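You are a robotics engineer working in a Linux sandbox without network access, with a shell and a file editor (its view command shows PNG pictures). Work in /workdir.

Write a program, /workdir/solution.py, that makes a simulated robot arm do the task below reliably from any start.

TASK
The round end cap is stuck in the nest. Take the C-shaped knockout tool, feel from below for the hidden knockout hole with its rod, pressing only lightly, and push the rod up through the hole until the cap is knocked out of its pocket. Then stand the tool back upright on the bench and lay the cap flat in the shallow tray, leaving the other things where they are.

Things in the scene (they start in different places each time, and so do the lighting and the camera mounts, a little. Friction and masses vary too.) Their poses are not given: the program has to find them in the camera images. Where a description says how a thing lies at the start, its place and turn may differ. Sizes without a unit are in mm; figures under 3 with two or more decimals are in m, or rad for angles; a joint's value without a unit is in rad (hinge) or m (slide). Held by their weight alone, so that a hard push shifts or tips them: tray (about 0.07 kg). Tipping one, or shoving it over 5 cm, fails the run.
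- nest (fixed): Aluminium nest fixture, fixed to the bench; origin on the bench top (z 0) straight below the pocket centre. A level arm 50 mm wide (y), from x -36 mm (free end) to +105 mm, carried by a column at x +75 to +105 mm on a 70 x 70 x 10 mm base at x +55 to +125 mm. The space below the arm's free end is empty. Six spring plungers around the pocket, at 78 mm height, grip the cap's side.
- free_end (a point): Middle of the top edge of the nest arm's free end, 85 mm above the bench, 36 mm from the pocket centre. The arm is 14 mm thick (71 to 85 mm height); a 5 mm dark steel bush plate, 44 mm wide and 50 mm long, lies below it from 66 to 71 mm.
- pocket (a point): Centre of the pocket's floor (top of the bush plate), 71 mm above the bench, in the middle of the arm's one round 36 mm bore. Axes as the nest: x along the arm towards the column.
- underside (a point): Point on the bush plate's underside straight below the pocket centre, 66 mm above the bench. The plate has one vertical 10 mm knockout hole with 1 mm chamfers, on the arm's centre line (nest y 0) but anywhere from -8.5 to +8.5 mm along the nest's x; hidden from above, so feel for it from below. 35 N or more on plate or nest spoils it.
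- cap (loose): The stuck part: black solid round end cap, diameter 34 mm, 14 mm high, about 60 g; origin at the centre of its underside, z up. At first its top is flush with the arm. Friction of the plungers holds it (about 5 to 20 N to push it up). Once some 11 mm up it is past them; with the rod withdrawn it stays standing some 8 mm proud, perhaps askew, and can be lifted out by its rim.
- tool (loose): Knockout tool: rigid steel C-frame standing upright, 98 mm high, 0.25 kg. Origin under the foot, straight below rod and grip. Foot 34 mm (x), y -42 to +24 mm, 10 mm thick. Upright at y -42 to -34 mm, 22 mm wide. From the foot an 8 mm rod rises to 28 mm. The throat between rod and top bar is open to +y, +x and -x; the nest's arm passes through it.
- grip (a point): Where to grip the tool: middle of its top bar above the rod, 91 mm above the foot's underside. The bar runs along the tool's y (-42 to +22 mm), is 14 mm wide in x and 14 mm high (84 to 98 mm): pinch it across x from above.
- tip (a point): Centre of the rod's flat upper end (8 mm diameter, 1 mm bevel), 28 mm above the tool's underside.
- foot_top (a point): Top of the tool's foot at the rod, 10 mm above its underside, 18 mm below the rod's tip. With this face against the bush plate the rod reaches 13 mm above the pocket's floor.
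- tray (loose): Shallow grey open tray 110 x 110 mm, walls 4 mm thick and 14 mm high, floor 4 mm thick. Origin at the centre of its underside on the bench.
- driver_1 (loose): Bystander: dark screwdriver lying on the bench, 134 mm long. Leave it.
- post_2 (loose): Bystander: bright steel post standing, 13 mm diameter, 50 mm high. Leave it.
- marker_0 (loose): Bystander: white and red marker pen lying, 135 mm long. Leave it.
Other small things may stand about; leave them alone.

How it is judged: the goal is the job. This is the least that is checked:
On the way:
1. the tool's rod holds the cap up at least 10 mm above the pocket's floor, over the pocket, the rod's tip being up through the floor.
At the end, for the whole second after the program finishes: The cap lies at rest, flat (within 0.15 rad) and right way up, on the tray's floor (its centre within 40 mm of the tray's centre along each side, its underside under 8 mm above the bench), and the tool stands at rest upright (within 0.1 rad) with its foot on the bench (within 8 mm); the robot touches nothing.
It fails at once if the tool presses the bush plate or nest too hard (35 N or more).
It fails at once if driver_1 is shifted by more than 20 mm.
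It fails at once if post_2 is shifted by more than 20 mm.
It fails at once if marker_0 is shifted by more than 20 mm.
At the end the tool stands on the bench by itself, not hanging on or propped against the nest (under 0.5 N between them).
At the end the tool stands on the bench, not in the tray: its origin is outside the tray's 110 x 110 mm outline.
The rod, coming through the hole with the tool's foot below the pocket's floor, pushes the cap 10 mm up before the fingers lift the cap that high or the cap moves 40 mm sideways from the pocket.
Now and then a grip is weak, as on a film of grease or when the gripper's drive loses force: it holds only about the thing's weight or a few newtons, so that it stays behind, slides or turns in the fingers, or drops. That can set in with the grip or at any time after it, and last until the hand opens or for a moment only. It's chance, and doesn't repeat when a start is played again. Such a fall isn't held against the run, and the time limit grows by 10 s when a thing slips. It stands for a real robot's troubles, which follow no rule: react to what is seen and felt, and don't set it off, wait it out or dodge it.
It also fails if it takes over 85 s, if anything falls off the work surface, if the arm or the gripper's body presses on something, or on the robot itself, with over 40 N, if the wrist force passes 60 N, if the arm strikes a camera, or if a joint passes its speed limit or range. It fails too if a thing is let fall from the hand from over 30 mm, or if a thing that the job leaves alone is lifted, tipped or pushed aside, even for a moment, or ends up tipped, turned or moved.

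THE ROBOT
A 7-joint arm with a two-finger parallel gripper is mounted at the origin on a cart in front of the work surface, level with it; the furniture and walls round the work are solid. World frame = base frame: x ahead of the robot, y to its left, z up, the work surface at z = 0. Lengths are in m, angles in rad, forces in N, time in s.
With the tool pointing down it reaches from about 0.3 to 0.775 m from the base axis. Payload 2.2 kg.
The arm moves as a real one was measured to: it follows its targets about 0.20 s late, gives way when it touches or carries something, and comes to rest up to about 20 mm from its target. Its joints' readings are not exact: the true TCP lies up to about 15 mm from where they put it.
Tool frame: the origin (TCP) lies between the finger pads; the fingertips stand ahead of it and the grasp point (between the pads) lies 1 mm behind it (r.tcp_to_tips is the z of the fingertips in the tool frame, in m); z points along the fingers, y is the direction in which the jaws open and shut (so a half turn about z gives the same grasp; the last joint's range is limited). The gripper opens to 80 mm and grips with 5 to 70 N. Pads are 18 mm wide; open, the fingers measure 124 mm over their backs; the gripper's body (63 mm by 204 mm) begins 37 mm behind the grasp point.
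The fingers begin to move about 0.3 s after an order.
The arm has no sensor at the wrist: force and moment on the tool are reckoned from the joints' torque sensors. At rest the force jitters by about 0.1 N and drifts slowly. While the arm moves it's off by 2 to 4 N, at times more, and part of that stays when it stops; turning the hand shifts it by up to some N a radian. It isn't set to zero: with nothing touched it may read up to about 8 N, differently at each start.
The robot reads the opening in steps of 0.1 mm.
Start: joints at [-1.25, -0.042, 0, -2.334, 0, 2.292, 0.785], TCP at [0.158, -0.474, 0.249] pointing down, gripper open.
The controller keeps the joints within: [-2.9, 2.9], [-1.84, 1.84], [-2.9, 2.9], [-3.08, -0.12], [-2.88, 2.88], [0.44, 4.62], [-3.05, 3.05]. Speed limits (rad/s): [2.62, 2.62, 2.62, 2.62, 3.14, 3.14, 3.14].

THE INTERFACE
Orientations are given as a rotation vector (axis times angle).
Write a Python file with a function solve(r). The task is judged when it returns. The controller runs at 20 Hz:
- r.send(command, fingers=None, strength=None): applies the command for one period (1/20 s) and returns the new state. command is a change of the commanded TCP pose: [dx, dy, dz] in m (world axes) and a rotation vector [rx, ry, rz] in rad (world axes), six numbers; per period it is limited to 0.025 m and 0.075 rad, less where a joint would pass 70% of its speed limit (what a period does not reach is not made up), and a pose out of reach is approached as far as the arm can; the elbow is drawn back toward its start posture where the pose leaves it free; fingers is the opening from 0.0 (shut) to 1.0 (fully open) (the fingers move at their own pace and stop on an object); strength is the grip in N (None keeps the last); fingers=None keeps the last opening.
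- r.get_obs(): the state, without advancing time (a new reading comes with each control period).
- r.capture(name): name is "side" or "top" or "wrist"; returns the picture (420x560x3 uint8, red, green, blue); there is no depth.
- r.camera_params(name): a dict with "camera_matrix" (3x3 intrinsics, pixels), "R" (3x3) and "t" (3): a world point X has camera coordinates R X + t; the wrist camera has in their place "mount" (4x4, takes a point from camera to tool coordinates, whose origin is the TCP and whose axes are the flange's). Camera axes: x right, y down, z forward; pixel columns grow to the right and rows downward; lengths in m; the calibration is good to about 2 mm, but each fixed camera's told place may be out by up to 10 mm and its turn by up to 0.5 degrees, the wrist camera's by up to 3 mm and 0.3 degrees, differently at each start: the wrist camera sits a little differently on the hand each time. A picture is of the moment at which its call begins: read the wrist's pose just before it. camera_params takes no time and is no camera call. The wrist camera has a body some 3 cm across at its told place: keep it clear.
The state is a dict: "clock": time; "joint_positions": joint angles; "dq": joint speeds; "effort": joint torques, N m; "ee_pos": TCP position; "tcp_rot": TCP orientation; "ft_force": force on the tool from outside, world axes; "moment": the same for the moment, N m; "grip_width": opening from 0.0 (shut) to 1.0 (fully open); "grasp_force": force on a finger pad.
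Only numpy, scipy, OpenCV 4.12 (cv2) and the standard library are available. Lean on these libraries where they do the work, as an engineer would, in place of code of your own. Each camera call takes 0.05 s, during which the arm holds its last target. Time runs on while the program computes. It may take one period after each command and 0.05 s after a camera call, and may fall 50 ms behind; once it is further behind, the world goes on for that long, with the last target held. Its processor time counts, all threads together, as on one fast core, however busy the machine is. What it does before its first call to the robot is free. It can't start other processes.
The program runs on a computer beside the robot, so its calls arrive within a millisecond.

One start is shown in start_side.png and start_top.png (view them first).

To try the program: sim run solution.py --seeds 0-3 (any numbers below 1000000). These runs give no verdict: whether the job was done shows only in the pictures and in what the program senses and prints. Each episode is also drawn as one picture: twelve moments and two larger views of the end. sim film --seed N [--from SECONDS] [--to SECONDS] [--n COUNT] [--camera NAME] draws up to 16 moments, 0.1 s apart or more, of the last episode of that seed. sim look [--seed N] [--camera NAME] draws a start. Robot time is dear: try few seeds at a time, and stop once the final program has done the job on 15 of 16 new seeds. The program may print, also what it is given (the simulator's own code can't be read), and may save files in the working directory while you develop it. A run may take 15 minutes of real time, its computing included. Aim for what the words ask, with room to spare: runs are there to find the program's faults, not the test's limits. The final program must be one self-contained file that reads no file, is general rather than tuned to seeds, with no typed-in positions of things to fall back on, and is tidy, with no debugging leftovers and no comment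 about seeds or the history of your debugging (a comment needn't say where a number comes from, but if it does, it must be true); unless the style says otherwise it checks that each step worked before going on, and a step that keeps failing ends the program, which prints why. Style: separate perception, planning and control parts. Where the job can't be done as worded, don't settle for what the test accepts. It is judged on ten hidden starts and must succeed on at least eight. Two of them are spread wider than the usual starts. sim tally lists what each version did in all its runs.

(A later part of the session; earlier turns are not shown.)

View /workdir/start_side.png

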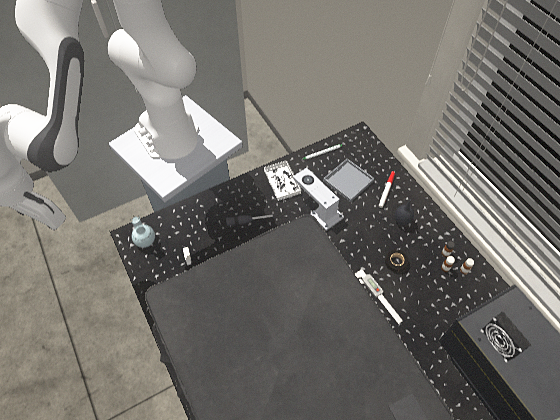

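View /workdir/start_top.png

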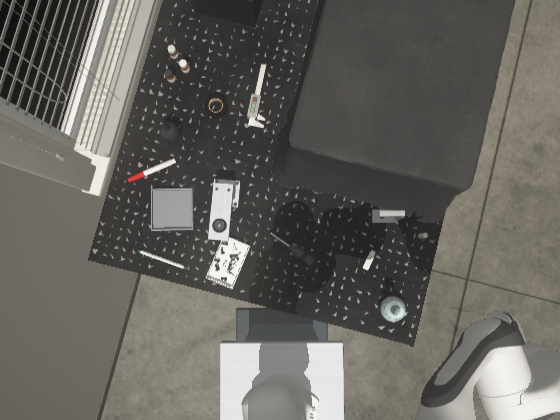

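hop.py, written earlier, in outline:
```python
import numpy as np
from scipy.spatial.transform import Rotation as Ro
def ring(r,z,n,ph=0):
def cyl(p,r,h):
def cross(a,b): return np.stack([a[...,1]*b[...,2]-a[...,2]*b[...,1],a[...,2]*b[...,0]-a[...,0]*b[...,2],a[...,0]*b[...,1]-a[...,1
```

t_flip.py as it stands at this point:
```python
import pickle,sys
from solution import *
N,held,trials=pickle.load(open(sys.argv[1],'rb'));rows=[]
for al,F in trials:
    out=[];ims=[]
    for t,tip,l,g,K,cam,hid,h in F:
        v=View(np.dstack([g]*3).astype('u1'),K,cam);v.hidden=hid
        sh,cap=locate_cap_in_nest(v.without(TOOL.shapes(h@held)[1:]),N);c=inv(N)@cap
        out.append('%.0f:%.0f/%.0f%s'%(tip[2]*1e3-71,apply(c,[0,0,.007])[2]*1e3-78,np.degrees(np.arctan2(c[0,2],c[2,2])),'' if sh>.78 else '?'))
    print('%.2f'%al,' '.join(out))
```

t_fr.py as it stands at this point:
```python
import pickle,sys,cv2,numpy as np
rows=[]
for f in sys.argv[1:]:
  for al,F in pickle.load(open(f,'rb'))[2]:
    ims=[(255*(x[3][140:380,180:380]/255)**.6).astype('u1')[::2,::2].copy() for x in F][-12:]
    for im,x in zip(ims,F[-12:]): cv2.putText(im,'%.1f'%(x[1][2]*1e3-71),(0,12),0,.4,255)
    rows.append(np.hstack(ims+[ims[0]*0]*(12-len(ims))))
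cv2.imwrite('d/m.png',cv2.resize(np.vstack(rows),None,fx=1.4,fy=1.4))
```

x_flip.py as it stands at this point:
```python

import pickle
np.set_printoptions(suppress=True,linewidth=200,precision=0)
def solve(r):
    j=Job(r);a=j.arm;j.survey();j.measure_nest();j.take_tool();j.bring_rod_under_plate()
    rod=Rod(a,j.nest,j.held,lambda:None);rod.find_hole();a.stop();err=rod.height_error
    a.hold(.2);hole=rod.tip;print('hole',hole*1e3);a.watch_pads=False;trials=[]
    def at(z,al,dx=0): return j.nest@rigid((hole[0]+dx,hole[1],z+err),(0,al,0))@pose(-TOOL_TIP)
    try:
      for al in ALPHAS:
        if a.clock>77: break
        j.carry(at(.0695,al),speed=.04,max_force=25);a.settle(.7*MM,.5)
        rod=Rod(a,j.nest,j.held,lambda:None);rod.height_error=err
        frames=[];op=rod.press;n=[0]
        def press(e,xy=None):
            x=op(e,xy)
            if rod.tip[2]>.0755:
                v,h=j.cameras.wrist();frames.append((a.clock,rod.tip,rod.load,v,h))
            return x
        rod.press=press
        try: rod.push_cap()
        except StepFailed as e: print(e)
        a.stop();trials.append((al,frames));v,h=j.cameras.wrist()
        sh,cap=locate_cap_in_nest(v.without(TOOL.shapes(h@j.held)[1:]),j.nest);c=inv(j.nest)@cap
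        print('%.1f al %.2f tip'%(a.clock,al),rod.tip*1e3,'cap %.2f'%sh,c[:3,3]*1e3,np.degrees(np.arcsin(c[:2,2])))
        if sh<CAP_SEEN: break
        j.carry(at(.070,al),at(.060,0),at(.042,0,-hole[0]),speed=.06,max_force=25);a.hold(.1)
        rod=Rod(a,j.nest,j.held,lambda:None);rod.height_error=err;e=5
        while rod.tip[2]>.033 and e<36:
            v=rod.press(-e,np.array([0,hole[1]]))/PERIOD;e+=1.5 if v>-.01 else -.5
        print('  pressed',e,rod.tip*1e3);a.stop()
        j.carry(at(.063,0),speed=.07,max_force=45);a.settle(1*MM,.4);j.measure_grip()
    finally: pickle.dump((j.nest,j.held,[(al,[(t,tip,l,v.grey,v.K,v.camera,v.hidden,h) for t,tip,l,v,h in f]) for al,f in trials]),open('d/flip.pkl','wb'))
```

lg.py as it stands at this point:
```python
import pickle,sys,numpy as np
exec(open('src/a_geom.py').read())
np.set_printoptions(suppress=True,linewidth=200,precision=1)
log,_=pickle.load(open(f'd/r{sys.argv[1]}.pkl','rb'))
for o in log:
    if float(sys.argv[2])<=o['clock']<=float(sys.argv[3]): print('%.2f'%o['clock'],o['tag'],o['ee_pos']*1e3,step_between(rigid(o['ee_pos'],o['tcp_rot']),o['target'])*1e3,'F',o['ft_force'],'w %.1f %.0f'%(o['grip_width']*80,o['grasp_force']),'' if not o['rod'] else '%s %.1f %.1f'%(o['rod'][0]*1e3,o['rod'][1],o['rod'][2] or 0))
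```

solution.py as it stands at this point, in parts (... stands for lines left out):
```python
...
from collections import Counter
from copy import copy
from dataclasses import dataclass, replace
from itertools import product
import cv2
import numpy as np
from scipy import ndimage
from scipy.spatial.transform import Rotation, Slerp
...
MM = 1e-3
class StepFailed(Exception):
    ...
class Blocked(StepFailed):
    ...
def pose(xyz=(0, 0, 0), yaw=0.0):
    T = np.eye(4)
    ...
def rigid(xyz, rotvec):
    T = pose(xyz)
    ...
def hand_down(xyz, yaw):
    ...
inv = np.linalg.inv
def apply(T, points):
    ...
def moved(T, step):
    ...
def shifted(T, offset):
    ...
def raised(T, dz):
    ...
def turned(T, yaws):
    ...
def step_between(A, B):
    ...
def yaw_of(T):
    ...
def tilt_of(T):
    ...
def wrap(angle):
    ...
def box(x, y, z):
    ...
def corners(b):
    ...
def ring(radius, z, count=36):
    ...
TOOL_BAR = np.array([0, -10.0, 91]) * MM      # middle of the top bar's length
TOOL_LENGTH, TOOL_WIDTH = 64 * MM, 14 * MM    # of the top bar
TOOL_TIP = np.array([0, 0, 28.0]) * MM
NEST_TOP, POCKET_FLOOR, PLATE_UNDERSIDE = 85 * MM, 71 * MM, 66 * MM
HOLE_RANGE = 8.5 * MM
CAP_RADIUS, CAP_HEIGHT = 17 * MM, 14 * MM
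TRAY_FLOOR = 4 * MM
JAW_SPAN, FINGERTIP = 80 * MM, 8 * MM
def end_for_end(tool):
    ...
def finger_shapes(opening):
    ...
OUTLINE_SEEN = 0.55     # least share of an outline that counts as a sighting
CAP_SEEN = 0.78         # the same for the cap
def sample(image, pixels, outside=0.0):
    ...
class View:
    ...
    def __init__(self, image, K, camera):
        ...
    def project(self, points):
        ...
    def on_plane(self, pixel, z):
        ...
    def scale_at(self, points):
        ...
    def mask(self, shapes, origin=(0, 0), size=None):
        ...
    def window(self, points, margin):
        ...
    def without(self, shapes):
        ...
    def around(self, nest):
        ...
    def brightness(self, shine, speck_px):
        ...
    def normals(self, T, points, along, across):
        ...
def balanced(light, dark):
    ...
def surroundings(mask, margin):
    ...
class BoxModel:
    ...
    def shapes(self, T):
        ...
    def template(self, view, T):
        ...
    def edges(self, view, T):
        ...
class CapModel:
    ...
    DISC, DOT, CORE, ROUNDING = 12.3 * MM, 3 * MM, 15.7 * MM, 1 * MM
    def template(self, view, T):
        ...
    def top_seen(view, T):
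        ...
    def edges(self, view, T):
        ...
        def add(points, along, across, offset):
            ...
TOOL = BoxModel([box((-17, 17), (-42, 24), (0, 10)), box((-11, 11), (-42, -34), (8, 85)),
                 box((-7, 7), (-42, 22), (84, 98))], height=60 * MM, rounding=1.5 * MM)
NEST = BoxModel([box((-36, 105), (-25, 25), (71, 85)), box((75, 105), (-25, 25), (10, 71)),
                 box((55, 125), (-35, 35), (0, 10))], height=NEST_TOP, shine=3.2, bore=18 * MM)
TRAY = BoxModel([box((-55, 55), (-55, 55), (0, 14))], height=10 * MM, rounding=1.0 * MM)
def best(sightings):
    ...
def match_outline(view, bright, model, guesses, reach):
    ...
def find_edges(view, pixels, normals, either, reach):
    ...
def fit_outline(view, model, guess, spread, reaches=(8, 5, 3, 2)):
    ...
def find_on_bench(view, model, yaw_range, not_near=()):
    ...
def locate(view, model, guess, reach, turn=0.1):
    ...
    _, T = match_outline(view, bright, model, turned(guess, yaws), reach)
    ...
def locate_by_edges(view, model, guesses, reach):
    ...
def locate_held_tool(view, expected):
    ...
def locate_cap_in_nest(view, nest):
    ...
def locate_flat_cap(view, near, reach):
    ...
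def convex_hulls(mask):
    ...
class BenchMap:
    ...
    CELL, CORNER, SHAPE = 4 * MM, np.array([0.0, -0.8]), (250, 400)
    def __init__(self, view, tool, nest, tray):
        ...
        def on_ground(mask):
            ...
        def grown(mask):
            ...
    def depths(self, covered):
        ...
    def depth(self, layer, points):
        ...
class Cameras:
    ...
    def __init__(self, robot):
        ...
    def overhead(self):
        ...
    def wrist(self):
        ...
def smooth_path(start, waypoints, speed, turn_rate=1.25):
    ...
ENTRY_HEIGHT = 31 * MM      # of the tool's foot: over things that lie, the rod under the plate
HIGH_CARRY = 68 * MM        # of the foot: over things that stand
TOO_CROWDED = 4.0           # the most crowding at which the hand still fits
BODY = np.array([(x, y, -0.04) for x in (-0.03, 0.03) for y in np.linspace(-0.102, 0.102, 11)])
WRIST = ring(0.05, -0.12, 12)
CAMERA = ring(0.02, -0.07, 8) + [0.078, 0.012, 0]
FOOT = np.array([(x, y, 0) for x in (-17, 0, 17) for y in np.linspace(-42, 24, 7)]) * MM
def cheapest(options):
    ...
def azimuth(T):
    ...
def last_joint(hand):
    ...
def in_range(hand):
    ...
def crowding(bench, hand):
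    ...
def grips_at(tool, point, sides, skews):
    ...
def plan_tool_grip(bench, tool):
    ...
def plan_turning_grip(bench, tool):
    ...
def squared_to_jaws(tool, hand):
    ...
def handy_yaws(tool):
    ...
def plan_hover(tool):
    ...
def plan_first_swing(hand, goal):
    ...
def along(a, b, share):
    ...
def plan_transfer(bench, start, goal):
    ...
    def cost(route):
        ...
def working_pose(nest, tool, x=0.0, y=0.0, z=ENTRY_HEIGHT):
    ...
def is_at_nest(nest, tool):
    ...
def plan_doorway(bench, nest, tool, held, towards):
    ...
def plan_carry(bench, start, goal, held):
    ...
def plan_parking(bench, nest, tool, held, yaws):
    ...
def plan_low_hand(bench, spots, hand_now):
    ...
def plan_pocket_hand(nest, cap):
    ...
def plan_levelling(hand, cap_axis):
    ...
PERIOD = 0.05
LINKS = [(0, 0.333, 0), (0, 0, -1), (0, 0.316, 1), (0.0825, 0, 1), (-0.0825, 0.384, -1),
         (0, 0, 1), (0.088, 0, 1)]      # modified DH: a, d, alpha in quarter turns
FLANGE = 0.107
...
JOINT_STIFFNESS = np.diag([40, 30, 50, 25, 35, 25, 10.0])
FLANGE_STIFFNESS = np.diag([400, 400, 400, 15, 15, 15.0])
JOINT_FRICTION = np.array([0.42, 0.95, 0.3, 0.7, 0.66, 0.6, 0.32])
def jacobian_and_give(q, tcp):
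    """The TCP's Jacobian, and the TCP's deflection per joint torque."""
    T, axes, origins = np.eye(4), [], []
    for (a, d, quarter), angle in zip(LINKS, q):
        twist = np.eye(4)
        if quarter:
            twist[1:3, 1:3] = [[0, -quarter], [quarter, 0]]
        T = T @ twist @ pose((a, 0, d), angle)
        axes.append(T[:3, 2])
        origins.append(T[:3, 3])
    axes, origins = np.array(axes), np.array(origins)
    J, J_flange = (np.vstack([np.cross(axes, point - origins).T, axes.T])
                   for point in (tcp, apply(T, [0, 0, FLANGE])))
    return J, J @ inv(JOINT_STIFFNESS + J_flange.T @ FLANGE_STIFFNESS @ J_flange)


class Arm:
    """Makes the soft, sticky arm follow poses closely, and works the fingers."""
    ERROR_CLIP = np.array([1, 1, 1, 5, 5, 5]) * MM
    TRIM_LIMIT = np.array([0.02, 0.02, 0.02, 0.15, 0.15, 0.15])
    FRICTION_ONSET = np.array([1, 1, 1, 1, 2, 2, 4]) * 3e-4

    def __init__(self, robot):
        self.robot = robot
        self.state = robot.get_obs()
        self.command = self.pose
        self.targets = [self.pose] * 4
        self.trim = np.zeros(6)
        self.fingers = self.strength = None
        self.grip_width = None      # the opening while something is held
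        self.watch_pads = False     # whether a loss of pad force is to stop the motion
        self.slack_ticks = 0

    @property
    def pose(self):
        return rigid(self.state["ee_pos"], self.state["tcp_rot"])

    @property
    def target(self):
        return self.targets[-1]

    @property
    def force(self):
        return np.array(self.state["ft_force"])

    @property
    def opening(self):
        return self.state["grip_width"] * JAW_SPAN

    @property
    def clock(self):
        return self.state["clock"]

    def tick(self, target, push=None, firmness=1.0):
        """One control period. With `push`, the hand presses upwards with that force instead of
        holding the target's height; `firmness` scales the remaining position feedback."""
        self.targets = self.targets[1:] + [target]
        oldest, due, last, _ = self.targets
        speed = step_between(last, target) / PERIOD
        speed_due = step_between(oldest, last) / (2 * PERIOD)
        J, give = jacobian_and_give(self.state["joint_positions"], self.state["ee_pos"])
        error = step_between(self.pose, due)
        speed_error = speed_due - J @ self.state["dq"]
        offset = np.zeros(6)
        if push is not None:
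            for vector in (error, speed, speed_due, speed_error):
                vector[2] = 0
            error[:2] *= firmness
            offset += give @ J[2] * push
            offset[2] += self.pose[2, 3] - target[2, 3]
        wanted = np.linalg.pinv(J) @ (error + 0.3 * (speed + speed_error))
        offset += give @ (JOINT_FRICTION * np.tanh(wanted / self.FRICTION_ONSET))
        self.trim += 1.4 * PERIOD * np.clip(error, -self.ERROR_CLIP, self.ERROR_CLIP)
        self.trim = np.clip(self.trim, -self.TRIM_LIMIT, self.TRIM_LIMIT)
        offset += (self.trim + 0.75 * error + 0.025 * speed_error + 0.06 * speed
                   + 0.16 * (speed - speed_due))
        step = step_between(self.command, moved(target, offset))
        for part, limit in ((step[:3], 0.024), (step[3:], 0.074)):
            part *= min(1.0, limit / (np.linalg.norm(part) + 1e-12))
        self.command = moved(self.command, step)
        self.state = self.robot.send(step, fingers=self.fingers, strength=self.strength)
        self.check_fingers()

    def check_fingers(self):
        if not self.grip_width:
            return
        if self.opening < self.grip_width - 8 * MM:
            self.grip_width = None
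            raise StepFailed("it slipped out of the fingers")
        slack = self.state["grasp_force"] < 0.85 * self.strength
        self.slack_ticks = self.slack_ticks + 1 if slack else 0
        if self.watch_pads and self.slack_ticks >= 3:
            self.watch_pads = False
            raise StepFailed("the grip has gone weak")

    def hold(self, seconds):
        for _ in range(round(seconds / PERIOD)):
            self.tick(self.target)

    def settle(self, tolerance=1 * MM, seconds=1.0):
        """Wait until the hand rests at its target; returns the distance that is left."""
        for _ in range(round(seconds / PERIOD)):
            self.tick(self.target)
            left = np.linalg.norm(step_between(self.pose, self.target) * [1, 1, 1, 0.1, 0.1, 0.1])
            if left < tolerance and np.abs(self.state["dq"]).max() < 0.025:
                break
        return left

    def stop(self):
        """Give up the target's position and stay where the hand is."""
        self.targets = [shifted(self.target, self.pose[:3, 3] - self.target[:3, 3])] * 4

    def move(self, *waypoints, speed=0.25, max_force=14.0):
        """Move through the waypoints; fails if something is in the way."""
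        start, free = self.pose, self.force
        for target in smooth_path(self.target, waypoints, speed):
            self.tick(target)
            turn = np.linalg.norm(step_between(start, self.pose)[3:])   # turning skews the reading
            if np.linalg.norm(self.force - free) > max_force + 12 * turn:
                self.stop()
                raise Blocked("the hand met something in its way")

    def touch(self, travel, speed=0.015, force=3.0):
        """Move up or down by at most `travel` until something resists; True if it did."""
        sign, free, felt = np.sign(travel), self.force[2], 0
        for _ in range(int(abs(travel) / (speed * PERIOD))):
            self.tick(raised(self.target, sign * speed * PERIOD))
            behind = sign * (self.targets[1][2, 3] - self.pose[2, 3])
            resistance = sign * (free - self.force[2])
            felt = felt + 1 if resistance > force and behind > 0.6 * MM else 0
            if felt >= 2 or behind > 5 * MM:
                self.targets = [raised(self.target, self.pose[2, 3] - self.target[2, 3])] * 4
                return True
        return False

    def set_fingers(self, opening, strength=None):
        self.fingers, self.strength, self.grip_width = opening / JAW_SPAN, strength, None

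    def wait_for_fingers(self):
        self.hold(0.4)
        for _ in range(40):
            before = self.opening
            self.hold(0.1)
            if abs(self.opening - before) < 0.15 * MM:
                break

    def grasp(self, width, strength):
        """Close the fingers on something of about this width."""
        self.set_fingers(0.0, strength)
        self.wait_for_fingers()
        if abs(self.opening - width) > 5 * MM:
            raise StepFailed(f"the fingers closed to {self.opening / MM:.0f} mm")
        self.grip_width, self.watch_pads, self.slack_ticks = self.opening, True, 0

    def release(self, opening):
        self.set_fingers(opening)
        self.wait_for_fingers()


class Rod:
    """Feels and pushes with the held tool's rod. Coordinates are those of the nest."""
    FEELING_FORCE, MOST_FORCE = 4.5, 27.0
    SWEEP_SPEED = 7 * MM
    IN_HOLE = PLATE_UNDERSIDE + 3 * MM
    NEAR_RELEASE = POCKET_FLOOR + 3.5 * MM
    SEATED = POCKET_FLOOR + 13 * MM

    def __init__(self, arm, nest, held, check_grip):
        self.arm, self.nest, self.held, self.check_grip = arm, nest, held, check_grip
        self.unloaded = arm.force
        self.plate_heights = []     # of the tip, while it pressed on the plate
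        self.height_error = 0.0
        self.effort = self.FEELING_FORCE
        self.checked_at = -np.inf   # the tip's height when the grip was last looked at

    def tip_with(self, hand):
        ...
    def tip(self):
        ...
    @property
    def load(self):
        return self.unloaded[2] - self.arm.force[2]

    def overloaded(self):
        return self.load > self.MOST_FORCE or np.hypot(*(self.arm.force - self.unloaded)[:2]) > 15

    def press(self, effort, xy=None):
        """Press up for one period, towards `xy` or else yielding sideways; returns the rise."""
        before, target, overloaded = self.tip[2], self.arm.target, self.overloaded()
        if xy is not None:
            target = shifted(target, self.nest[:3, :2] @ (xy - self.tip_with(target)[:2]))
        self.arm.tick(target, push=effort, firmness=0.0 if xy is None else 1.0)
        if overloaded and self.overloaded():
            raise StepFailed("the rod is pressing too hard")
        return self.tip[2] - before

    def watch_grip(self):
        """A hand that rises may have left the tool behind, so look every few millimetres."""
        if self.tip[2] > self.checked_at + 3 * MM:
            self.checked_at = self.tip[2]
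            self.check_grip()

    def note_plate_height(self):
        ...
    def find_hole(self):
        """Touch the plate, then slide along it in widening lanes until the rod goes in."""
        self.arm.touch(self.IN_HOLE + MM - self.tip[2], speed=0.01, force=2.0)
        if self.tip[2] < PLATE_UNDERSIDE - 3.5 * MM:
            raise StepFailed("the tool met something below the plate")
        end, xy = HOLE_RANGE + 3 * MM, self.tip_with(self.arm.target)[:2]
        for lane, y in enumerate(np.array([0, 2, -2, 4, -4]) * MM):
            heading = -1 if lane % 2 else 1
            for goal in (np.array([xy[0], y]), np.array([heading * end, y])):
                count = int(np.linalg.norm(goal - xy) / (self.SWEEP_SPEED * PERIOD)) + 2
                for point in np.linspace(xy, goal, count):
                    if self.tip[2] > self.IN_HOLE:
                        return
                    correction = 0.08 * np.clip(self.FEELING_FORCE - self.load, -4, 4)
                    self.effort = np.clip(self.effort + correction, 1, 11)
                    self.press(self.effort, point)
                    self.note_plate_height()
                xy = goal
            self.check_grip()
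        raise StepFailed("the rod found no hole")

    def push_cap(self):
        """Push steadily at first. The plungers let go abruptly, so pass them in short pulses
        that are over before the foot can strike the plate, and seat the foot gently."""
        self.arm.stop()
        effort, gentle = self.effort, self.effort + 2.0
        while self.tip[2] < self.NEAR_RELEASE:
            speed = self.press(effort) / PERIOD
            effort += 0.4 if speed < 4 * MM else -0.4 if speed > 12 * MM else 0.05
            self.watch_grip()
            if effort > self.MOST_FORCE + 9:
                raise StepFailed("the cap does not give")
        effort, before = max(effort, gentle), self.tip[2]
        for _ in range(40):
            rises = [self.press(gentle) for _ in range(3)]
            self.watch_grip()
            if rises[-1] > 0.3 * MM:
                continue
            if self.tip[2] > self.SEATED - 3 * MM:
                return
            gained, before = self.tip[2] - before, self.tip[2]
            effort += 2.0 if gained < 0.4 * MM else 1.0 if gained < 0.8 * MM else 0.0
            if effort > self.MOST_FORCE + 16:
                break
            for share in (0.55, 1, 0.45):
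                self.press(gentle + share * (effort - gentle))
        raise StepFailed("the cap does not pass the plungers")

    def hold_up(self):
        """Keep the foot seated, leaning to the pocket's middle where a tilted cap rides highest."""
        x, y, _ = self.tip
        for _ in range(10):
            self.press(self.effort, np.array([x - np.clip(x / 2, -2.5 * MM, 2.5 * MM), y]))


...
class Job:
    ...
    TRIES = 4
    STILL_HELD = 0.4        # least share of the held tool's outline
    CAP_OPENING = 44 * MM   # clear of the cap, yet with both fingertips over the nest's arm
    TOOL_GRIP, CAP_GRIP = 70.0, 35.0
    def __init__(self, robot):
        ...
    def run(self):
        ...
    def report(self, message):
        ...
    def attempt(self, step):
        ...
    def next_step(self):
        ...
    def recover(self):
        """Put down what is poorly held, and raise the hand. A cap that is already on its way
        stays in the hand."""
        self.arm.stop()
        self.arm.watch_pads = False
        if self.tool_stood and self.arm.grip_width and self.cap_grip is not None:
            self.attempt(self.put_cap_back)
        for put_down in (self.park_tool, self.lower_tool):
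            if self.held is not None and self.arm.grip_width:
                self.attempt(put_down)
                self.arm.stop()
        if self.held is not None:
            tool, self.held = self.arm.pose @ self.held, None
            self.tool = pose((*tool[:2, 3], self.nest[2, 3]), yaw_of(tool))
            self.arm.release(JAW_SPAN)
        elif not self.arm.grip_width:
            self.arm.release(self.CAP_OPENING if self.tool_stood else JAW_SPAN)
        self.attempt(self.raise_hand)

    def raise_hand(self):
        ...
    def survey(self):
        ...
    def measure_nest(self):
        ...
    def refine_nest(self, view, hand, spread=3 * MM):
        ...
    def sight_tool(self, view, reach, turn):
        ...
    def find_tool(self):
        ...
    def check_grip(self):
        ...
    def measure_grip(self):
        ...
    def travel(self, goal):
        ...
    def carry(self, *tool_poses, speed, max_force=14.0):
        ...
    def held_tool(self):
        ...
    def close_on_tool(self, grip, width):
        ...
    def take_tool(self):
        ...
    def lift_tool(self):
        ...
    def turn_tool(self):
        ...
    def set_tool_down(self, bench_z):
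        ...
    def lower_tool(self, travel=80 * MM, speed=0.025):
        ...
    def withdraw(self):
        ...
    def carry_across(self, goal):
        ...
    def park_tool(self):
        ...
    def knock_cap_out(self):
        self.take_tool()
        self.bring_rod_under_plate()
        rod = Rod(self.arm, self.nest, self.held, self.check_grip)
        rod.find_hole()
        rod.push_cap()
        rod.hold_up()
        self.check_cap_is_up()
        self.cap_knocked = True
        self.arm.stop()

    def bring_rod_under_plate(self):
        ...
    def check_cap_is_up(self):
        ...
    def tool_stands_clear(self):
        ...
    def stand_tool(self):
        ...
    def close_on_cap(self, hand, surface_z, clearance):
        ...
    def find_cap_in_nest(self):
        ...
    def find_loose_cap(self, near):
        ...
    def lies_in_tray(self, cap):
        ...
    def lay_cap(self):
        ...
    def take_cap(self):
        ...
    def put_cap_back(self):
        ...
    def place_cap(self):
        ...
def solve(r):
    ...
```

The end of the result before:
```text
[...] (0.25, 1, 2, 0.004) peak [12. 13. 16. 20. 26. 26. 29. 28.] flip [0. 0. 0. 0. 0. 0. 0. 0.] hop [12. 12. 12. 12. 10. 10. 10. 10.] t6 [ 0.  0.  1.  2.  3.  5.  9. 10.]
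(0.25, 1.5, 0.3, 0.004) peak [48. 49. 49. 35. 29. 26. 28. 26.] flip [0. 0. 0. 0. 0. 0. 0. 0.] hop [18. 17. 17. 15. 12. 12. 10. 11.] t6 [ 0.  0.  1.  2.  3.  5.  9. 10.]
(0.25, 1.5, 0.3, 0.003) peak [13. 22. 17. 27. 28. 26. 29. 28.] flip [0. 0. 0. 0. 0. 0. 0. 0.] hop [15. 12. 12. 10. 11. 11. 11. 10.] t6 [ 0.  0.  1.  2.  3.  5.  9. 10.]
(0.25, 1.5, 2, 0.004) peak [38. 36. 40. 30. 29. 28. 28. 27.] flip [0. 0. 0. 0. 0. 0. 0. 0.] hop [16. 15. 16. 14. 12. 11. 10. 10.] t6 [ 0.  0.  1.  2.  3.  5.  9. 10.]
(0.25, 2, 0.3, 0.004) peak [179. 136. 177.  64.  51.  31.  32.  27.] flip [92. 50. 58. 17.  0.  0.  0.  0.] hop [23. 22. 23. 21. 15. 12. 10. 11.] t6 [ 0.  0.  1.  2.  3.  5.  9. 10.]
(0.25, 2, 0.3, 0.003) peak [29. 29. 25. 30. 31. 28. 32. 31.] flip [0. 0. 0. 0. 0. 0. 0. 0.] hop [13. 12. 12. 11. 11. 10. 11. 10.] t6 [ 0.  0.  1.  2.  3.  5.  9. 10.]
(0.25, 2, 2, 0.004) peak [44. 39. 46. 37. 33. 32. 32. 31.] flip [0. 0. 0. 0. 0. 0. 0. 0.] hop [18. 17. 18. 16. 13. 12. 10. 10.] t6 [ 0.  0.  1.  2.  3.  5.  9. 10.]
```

```bash
cd /workdir; cat > hop3.py <<'E'
import os;os.environ['OMP_NUM_THREADS']=os.environ['OPENBLAS_NUM_THREADS']='1'
from hop import *
from multiprocessing import Pool
np.set_printoptions(suppress=True,linewidth=200,precision=0)
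P=np.array([(.15,1.5,.3,4),(.2,1.7,.3,4),(.25,2,.3,4),(.12,1.1,.3,5),(.18,1.4,1,5),(.1,1.3,.3,4)]);xs=np.array([0,1.5,3,4.5]);K=10
def f(k):
    A=np.array([(x,*p) for p in P for x in xs for _ in range(K)]);n=len(A);g=np.random.default_rng(0);ax,ay=k.get('ax',0),k.get('ay',0)
    o=sim((A[:,0]+k.get('dx',0)+9.5*np.sin(ay)+g.normal(0,.4,n))*1e-3,(k.get('dy',0)-9.5*np.sin(ax)+g.normal(0,.4,n))*1e-3,ax+g.normal(0,.005,n),ay+g.normal(0,.005,n),A[:,1],4.4/6/A[:,1],A[:,2]*1e-3,vr=k.get('vr',.015),va=k.get('va',.028),damp=A[:,3],rb=A[:,4]*1e-3,z0=.003)
    fl=(o['end']>80).reshape(len(P),4,K)*100
    return str(k).ljust(34),'all %.0f'%fl.mean(),'by set',fl.mean((1,2)),'by x',fl.mean((0,2))
S=[{},dict(va=0),dict(va=-.04),dict(va=.08),dict(vr=.06),dict(vr=.12,va=.12),dict(vr=.006),dict(dx=1),dict(dy=1)]+[dict(ay=a) for a in(-.3,-.2,-.1,-.04,.04,.1,.2,.3)]+[dict(ax=a) for a in(.04,.1,.2)]+[dict(ay=-.1,dx=.8),dict(ay=-.2,dx=.6),dict(ax=.1,dy=.8),dict(ax=.1,ay=-.1)]
if __name__=='__main__':
  for r in Pool(4).imap(f,S): print(*r)
E
python3 hop3.py
```

```text
{}                                 all 31 by set [25. 32. 38. 32. 38. 22.] by x [48. 40. 27. 10.]
{'va': 0}                          all 35 by set [25. 35. 48. 35. 48. 22.] by x [52. 47. 30. 13.]
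{'va': -0.04}                      all 38 by set [22. 40. 68. 32. 50. 18.] by x [48. 50. 33. 22.]
{'va': 0.08}                       all 27 by set [22. 22. 30. 28. 30. 28.] by x [43. 37. 22.  5.]
{'vr': 0.06}                       all 28 by set [38. 18.  0. 35. 28. 48.] by x [37. 23. 23. 27.]
{'vr': 0.12, 'va': 0.12}           all 17 by set [10. 18.  8. 10. 30. 25.] by x [17. 32. 10.  8.]
{'vr': 0.006}                      all 30 by set [22. 25. 32. 32. 50. 18.] by x [53. 38. 17. 12.]
{'dx': 1}                          all 25 by set [18. 12. 30. 32. 32. 28.] by x [43. 37. 20.  2.]
{'dy': 1}                          all 23 by set [20. 22. 35. 10. 32. 20.] by x [48. 25. 13.  7.]
{'ay': -0.3}                       all 22 by set [18.  2. 22. 25. 18. 50.] by x [42. 33. 13.  2.]
{'ay': -0.2}                       all 12 by set [18.  0.  8. 20.  8. 22.] by x [28. 20.  2.  0.]
{'ay': -0.1}                       all 6 by set [ 8.  0.  0. 10.  5. 15.] by x [20.  5.  0.  0.]
{'ay': -0.04}                      all 17 by set [25.  2.  0. 25. 10. 38.] by x [27. 27. 10.  3.]
{'ay': 0.04}                       all 22 by set [ 5. 10. 22. 42. 30. 25.] by x [22. 32. 25. 12.]
{'ay': 0.1}                        all 21 by set [18. 12. 12. 22. 25. 35.] by x [23. 40. 13.  7.]
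{'ay': 0.2}                        all 25 by set [20. 20. 18. 18. 28. 45.] by x [37. 42. 15.  5.]
{'ay': 0.3}                        all 21 by set [20.  2. 20. 20. 20. 42.] by x [43. 28. 12.  0.]
{'ax': 0.04}                       all 13 by set [18. 10.  5. 15. 15. 18.] by x [13. 37.  2.  2.]
{'ax': 0.1}                        all 8 by set [10.  5.  2. 12.  5. 15.] by x [ 8. 23.  0.  2.]
{'ax': 0.2}                        all 15 by set [15.  8. 10. 20. 15. 20.] by x [37. 10.  8.  3.]
{'ay': -0.1, 'dx': 0.8}            all 4 by set [ 5.  0.  0. 10.  0. 10.] by x [17.  0.  0.  0.]
{'ay': -0.2, 'dx': 0.6}            all 7 by set [ 8.  0.  2.  8.  2. 22.] by x [17. 12.  0.  0.]
{'ax': 0.1, 'dy': 0.8}             all 3 by set [ 2.  0.  0.  5.  0. 10.] by x [ 0. 12.  0.  0.]
{'ax': 0.1, 'ay': -0.1}            all 6 by set [ 5.  2.  2.  5.  5. 15.] by x [18.  2.  0.  3.]
```

```bash
cd /workdir; cat > hop4.py <<'E'
from hop3 import *
xs=np.array([-2,-1,0,1,2,3,4.5,7]);K=8
def f(k):
    al,ph,push=k;c,s=np.cos(np.radians(ph)),np.sin(np.radians(ph));ax,ay=al*s,-al*c
    A=np.array([(x,*p) for p in P for x in xs for _ in range(K)]);n=len(A);g=np.random.default_rng(0);r=push-9.5*al
    o=sim((A[:,0]+r*c+g.normal(0,.3,n))*1e-3,(r*s+g.normal(0,.3,n))*1e-3,ax+g.normal(0,.01,n),ay+g.normal(0,.01,n),A[:,1],4.4/6/A[:,1],A[:,2]*1e-3,vr=.015,damp=A[:,3],rb=A[:,4]*1e-3,z0=.003)
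    R=lambda a:a.reshape(len(P),8,K);fl=R(o['end']>80)*100
    return str(k).ljust(20),'by set',fl.mean((1,2)),'by x',fl.mean((0,2)),'end',np.median(R(o['end']),(0,2)),'t6',np.median(R(o['t6']),(0,2))
S=[(0,0,0)]+[(al,ph,.85) for ph in(0,30,50,90) for al in(.06,.09,.13)]+[(0,90,.85),(.03,90,.85),(.09,90,0)]
for r in Pool(4).imap(f,S): print(*r)
E
python3 hop4.py
```

```text
(0, 0, 0)            by set [22. 25. 38. 16. 39. 20.] by x [31. 38. 40. 56. 19. 23.  6.  0.] end [ 22.   8.  12. 137.   6.  28.  32.  27.] t6 [1. 1. 0. 1. 1. 1. 2. 7.]
(0.06, 0, 0.85)      by set [11.  6.  2.  8.  8. 14.] by x [23. 15. 15. 10.  2.  0.  0.  0.] end [ 5.  5.  5.  5.  7. 15. 23. 28.] t6 [1. 1. 2. 2. 3. 3. 5. 8.]
(0.09, 0, 0.85)      by set [ 8.  8.  5. 12. 12. 12.] by x [40. 21. 17.  0.  0.  0.  0.  0.] end [14.  6.  6.  6.  6.  4. 24. 29.] t6 [1. 1. 2. 3. 5. 6. 7. 9.]
(0.13, 0, 0.85)      by set [17.  8.  5. 19. 12. 22.] by x [52. 31. 25.  2.  0.  0.  0.  0.] end [93.  6.  7.  7.  8. 20. 27. 28.] t6 [ 0.  1.  2.  3.  5.  8.  9. 10.]
(0.06, 30, 0.85)     by set [6. 0. 5. 6. 3. 3.] by x [21.  6.  4.  0.  0.  0.  0.  0.] end [ 5.  5.  5.  5. 22. 29. 31. 34.] t6 [1. 2. 2. 2. 3. 4. 5. 8.]
(0.09, 30, 0.85)     by set [6. 2. 2. 2. 8. 3.] by x [21.  6.  2.  0.  0.  0.  0.  0.] end [ 7.  5.  5.  5.  7. 27. 31. 36.] t6 [1. 2. 2. 3. 5. 6. 7. 9.]
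(0.13, 30, 0.85)     by set [11.  3.  3.  6.  3.  6.] by x [27. 15.  2.  0.  0.  0.  0.  0.] end [ 5.  6.  7.  7.  8. 17. 29. 34.] t6 [1. 1. 2. 3. 5. 7. 8. 9.]
(0.06, 50, 0.85)     by set [8. 0. 2. 6. 2. 9.] by x [ 8. 12. 10.  4.  0.  0.  0.  0.] end [ 5.  5.  5.  5. 23. 31. 35. 32.] t6 [1. 2. 2. 2. 3. 3. 5. 8.]
(0.09, 50, 0.85)     by set [0. 0. 0. 5. 2. 9.] by x [6. 8. 6. 0. 0. 0. 0. 0.] end [ 5.  5.  5.  6.  7. 29. 31. 37.] t6 [1. 2. 2. 3. 4. 5. 7. 9.]
(0.13, 50, 0.85)     by set [ 3.  0.  0.  3.  6. 12.] by x [10.  8. 15.  0.  0.  0.  0.  0.] end [ 6.  5.  7.  7.  9. 27. 31. 31.] t6 [1. 2. 2. 3. 5. 6. 8. 9.]
(0.06, 90, 0.85)     by set [ 5.  0.  2. 11.  0. 14.] by x [15. 10.  0.  6.  8.  2.  0.  0.] end [ 5.  5.  5.  5.  5. 28. 36. 33.] t6 [2. 2. 2. 2. 2. 2. 3. 8.]
(0.09, 90, 0.85)     by set [ 0.  0.  0.  2.  0. 17.] by x [8. 8. 2. 4. 2. 0. 0. 0.] end [ 6.  5.  5.  5.  6. 28. 36. 32.] t6 [2. 2. 2. 2. 2. 3. 4. 8.]
(0.13, 90, 0.85)     by set [ 3.  0.  0.  5.  0. 23.] by x [12. 12.  2. 12.  2.  0.  0.  0.] end [ 9.  7.  7.  7.  8. 28. 36. 32.] t6 [2. 2. 2. 2. 3. 3. 5. 9.]
(0, 90, 0.85)        by set [12. 22. 25. 22. 38. 20.] by x [27. 33. 33. 35. 33. 15.  8.  0.] end [23.  5. 17. 21. 26. 30. 40. 32.] t6 [1. 1. 1. 0. 1. 1. 2. 7.]
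(0.03, 90, 0.85)     by set [19.  9.  6. 16.  9. 19.] by x [23. 21. 10. 23. 17. 10.  0.  0.] end [15.  9.  5.  7.  6. 29. 42. 36.] t6 [1. 1. 1. 1. 1. 2. 3. 7.]
(0.09, 90, 0)        by set [ 8.  3.  0.  9.  0. 23.] by x [ 8. 19.  4. 17.  6.  2.  2.  0.] end [ 6.  6.  5.  6.  6. 29. 33. 33.] t6 [2. 2. 2. 2. 2. 2. 4. 8.]
```

```bash
cd /workdir; cp -r src src_v30; python3 - <<'E'
def sub(f,pairs):
    s=open(f).read()
    for a,b in pairs:
        assert s.count(a)==1,(f,a,s.count(a))
        s=s.replace(a,b)
    open(f,'w').write(s)
sub('src/d_ctrl.py',[
("""    SEATED = POCKET_FLOOR + 13 * MM
""","""    RELEASED = POCKET_FLOOR + 9 * MM
    SEATED = POCKET_FLOOR + 13 * MM
    LEAN = 0.09
"""),
("""        self.checked_at = -np.inf ""","""        self.aim = None             # where the tip is steered; None lets it yield sideways
        self.lean = np.zeros(3)     # rotation vector from upright, in world axes
        self.checked_at = -np.inf """),
('''    def press(self, effort, xy=None):
        """Press up for one period, towards `xy` or else yielding sideways; returns the rise."""
        before, target, overloaded = self.tip[2], self.arm.target, self.overloaded()
        if xy is not None:
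            target = shifted(target, self.nest[:3, :2] @ (xy - self.tip_with(target)[:2]))
        self.arm.tick(target, push=effort, firmness=0.0 if xy is None else 1.0)
''','''    def press(self, effort, turn=(0, 0, 0)):
        """Press upwards for one period; returns the rise."""
        before, overloaded = self.tip[2], self.overloaded()
        target = moved(self.arm.target, np.r_[0, 0, 0, turn])
        if self.aim is not None:
            target = shifted(target, self.nest[:3, :2] @ (self.aim - self.tip_with(target)[:2]))
        self.arm.tick(target, push=effort, firmness=0.0 if self.aim is None else 1.0)
'''),
("""    def watch_grip(self):""",'''    def lean_to(self, lean):
        for _ in range(8):
            self.press(self.effort, (lean - self.lean) / 8)
        self.lean = lean

    def watch_grip(self):'''),
("""                for point in np.linspace(xy, goal, count):
                    if self.tip[2] > self.IN_HOLE:
                        return
""","""                for point in np.linspace(xy, goal, count):
                    if self.tip[2] > self.IN_HOLE:
                        self.aim = None
                        self.arm.stop()
                        return
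"""),
("""                    self.press(self.effort, point)
""","""                    self.aim = point
                    self.press(self.effort)
"""),
("""    def push_cap(self):""",'''    def bear_off_centre(self):
        """A cap pushed near its middle frees all the plungers at once, and they can flick it over.
        Bear on it with the rod's edge, as far out as the hole allows, to free them in turn."""
        x, y, _ = self.tip
        if abs(x) < 5.5 * MM:
            outward = np.array([np.copysign(1, x), 1, 0]) / np.sqrt(2)
            self.aim = np.array([x, y]) + 1.5 * MM * outward[:2]
            self.lean_to(self.LEAN * self.nest[:3, :3] @ np.cross(outward, [0, 0, 1]))

    def stand_upright(self):
        self.aim = self.tip[:2]
        self.lean_to(np.zeros(3))
        self.aim = None

    def push_cap(self):'''),
("""        self.arm.stop()
        effort, gentle""","""        effort, gentle"""),
("""            self.watch_grip()
            if rises[-1] > 0.3 * MM:
""","""            self.watch_grip()
            if self.lean.any() and self.tip[2] > self.RELEASED:
                self.stand_upright()
                continue
            if rises[-1] > 0.3 * MM:
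"""),
("""        for _ in range(10):
            self.press(self.effort, np.array([x - np.clip(x / 2, -2.5 * MM, 2.5 * MM), y]))
""","""        self.aim = np.array([x - np.clip(x / 2, -2.5 * MM, 2.5 * MM), y])
        for _ in range(10):
            self.press(self.effort)
"""),
])
sub('src/e_job.py',[("        rod.push_cap()\n","        rod.bear_off_centre()\n        rod.push_cap()\n")])
sub('x_flip.py',[("def press(e,xy=None):\n            x=op(e,xy)\n            if rod.tip[2]>.0755:","def press(e,*k):\n            x=op(e,*k)\n            if rod.tip[2]>.0755 and (rod.tip[2]<.081 or not frames or frames[-1][1][2]<.081):"),
("try: rod.push_cap()","try: a.stop();rod.bear_off_centre();t0=rod.tip;rod.push_cap();rod.hold_up();print('   leaned',t0*1e3,'lat',a.force-rod.unloaded)"),
("            v=rod.press(-e,np.array([0,hole[1]]))","            rod.aim=np.array([0,hole[1]]);v=rod.press(-e)"),("precision=0","precision=1")])
E
cat src/[a-e]_*.py > solution.py; (cat solution.py; echo "ALPHAS=[0]*8"; cat x_flip.py) > xf.py; sim run xf.py --seeds 120 | grep -v drawn; python3 t_flip.py d/flip.pkl; python3 t_fr.py d/flip.pkl
```

View /workdir/d/m.png

```text
seed 120: ran (27.73 s, 0.38 s of it while the program computed)
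  peaks (forces smoothed over 0.04 s; joint_speed as a share of its limit): {'wrist_N': 10.26, 'joint_speed': 0.35}
  printed:
    hole [ 3.1 -0.2 69.9]
       leaned [ 3.7  0.3 71.5] lat [ 1.4 -0.  -6.1]
    26.4 al 0.00 tip [ 2.7  0.4 84.1] cap 0.39 [  1.3 -13.   81.6] [55.4 -9.3]
1 run
0.00 5:5/-2 5:5/-1 5:5/-1 6:6/-2 7:6/-2 7:15/-35 9:5/87? 9:8/81? 9:13/-35? 9:5/58? 9:12/89? 9:7/58? 12:15/-21?
```

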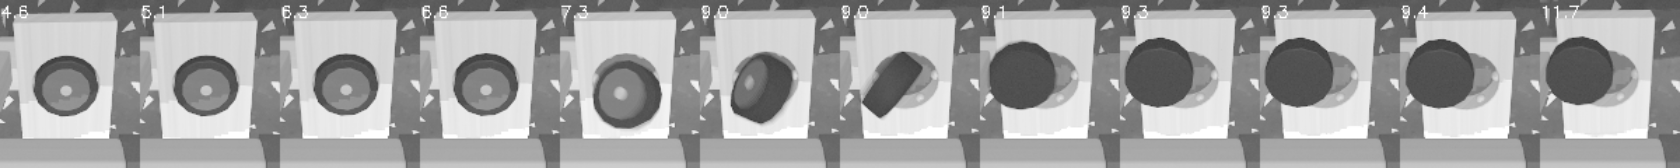

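```bash
cd /workdir; cp d/flip.pkl d/flip_c.pkl; cat > t_rel2.py <<'E'
import pickle,glob
from solution import *
np.set_printoptions(suppress=True,linewidth=200,precision=1)
rows=[]
for f in glob.glob('d/r*.pkl'):
    log,shots=pickle.load(open(f,'rb'))
    P=[o for o in log if o['tag']=='push_cap' and o.get('rod')]
    R=[o for o in P if .073<o['rod'][0][2]<.0765]
    if not R: continue
    N=None;out=[];rest=None
    for img,K,cam,hid,fits in shots:
        for n,T in fits:
            if n=='NEST': N=T
            if n=='CAP' and len(fits)==2 and fits[0][0]=='NEST': c=inv(N)@T;rest='rest z %.1f tilt %.0f'%(c[2,3]*1e3-71,np.degrees(tilt_of(c)))
            if n=='TOOL' and N is not None:
                tip=apply(inv(N)@T,TOOL_TIP)*1e3
                if np.abs(tip[:2]).max()<13 and 68<tip[2]<79:
                    v=View(img,K,cam);v.hidden=hid;sh,c=locate_cap_in_nest(v.without(TOOL.shapes(T)[1:]),N);c=inv(N)@c
                    out.append('[z%.1f x%.1f t%.1f,%.1f]'%(c[2,3]*1e3-71,tip[0]-c[0,3]*1e3,*np.degrees(c[:2,2])))
    rows.append((R[0]['rod'][0][0]*1e3,f[2:-4],'load %.1f'%np.median([o['rod'][1] for o in R]),*out[:4],rest))
for r in sorted(rows,key=lambda r:r[0]): print('%.1f'%r[0],*r[1:])
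E
python3 t_rel2.py; python3 - <<'E'
import pickle,cv2,numpy as np
F=pickle.load(open('/workdir/d/flip_b.pkl','rb'))[2][0][1]
log,shots=pickle.load(open('/workdir/d/r112.pkl','rb'))
a=cv2.resize(F[-1][3][220:330,230:340].astype('u1'),None,fx=6,fy=6,interpolation=cv2.INTER_CUBIC)
F=pickle.load(open('/workdir/d/flip_c.pkl','rb'))[2][0][1]
cv2.imwrite('/workdir/d/m.png',np.hstack([a]+[cv2.resize(F[k][3][225:335,225:335].astype('u1'),None,fx=6,fy=6,interpolation=cv2.INTER_CUBIC) for k in (6,7)]))
E
```

View /workdir/d/m.png

```text
-6.5 r5 load 5.5 [z2.0 x-5.1 t3.5,0.2] [z4.7 x-5.6 t6.8,-1.2] rest z 11.2 tilt 38
-5.9 r112 load 5.3 [z0.8 x-6.8 t1.6,-0.2] [z2.4 x-5.8 t5.0,-1.1] [z5.2 x-5.5 t6.8,-0.5] rest z 10.9 tilt 38
-5.5 r11 load 8.2 [z1.6 x-4.8 t1.6,-0.1] [z3.6 x-4.9 t5.1,-0.5] [z6.4 x-5.0 t5.8,-1.1] rest z 10.5 tilt 16
-5.5 r3 load 4.8 [z1.5 x-5.1 t2.3,-0.3] [z3.8 x-5.6 t5.8,-0.5] rest z 10.5 tilt 16
-5.3 r13 load 8.6 [z1.9 x-4.9 t4.1,-0.6] [z5.0 x-5.0 t5.3,-0.2] rest z 10.3 tilt 42
-2.5 r17 load 4.6 [z-0.4 x-2.6 t8.3,1.4] [z3.0 x-2.4 t2.5,-0.6] [z7.2 x-2.8 t4.4,-0.2] rest z 10.6 tilt 16
-0.6 r19 load 5.0 [z1.2 x-0.6 t1.0,-0.2] [z2.6 x-0.5 t2.1,-0.0] [z5.7 x-0.8 t1.9,-0.3] [z16.5 x2.7 t44.4,-0.2] rest z 9.0 tilt 1
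-0.4 r12 load 6.4 [z11.3 x10.4 t56.5,-8.8] [z12.3 x9.7 t56.6,-8.8] [z5.8 x-0.1 t2.9,-0.8] rest z 9.8 tilt 2
1.0 r7 load 4.9 [z1.6 x-0.6 t2.1,-0.0] [z3.1 x-1.1 t3.1,-0.3] [z6.0 x-1.4 t2.9,-0.3] rest z 5.9 tilt 2
1.7 r1 load 3.2 [z1.5 x-0.1 t2.3,1.2] [z3.7 x-0.1 t3.5,-0.0] [z6.3 x-0.8 t3.1,0.1] [z9.0 x-1.8 t0.9,0.4] rest z 5.9 tilt 2
2.4 r10 load 4.4 [z1.4 x2.6 t2.2,-0.7] [z2.5 x2.1 t0.6,-0.5] [z5.9 x2.3 t1.1,-0.9] rest z 10.0 tilt 1
2.7 r107 load 3.7 [z0.7 x1.8 t1.0,0.2] [z3.9 x2.5 t1.0,-0.5] [z6.7 x1.4 t-0.0,0.0] None
3.5 r15 load 5.7 [z0.9 x3.1 t2.2,-0.5] [z4.2 x3.8 t1.3,-0.6] [z7.1 x3.1 t0.0,-0.7] rest z 10.1 tilt 2
4.6 r16 load 5.3 [z1.3 x4.3 t1.3,0.4] [z2.8 x4.1 t-0.2,-0.8] [z5.7 x4.2 t-0.2,-0.6] rest z 10.2 tilt 0
5.4 r14 load 6.5 [z1.5 x5.4 t1.8,-0.3] [z4.1 x5.3 t-0.3,0.2] [z6.2 x4.3 t-2.5,0.1] rest z 9.7 tilt 1
5.7 r2 load 6.6 [z10.0 x-2.5 t-57.2,1.4] [z10.3 x-2.9 t-56.3,4.6] [z6.4 x3.7 t-0.1,-0.4] rest z 6.0 tilt 2
6.0 r4 load 6.5 [z2.2 x5.2 t26.9,7.6] [z3.5 x4.2 t0.4,-0.8] [z6.6 x3.5 t-0.6,-0.5] rest z 5.9 tilt 2
6.1 r102 load 5.3 [z0.9 x5.6 t1.2,0.5] [z2.7 x5.2 t-2.0,-0.3] [z5.8 x5.1 t-1.9,-0.5] rest z 10.8 tilt 38
7.6 r9 load 7.1 [z4.7 x8.2 t6.8,5.4] [z11.4 x19.0 t56.3,2.4] [z5.5 x8.6 t1.9,-5.9] [z3.3 x6.3 t-1.6,-0.3] rest z 9.9 tilt 15
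10.7 r18 load 4.6 [z1.4 x10.7 t2.5,-0.4] [z2.4 x10.4 t-2.3,-0.4] [z4.8 x10.2 t-5.3,-2.0] rest z 10.8 tilt 29
10.7 r6 load 5.9 [z0.5 x10.4 t1.2,0.3] [z1.2 x9.5 t-4.1,-0.0] [z5.5 x10.8 t-5.1,-0.7] rest z 9.8 tilt 17
```

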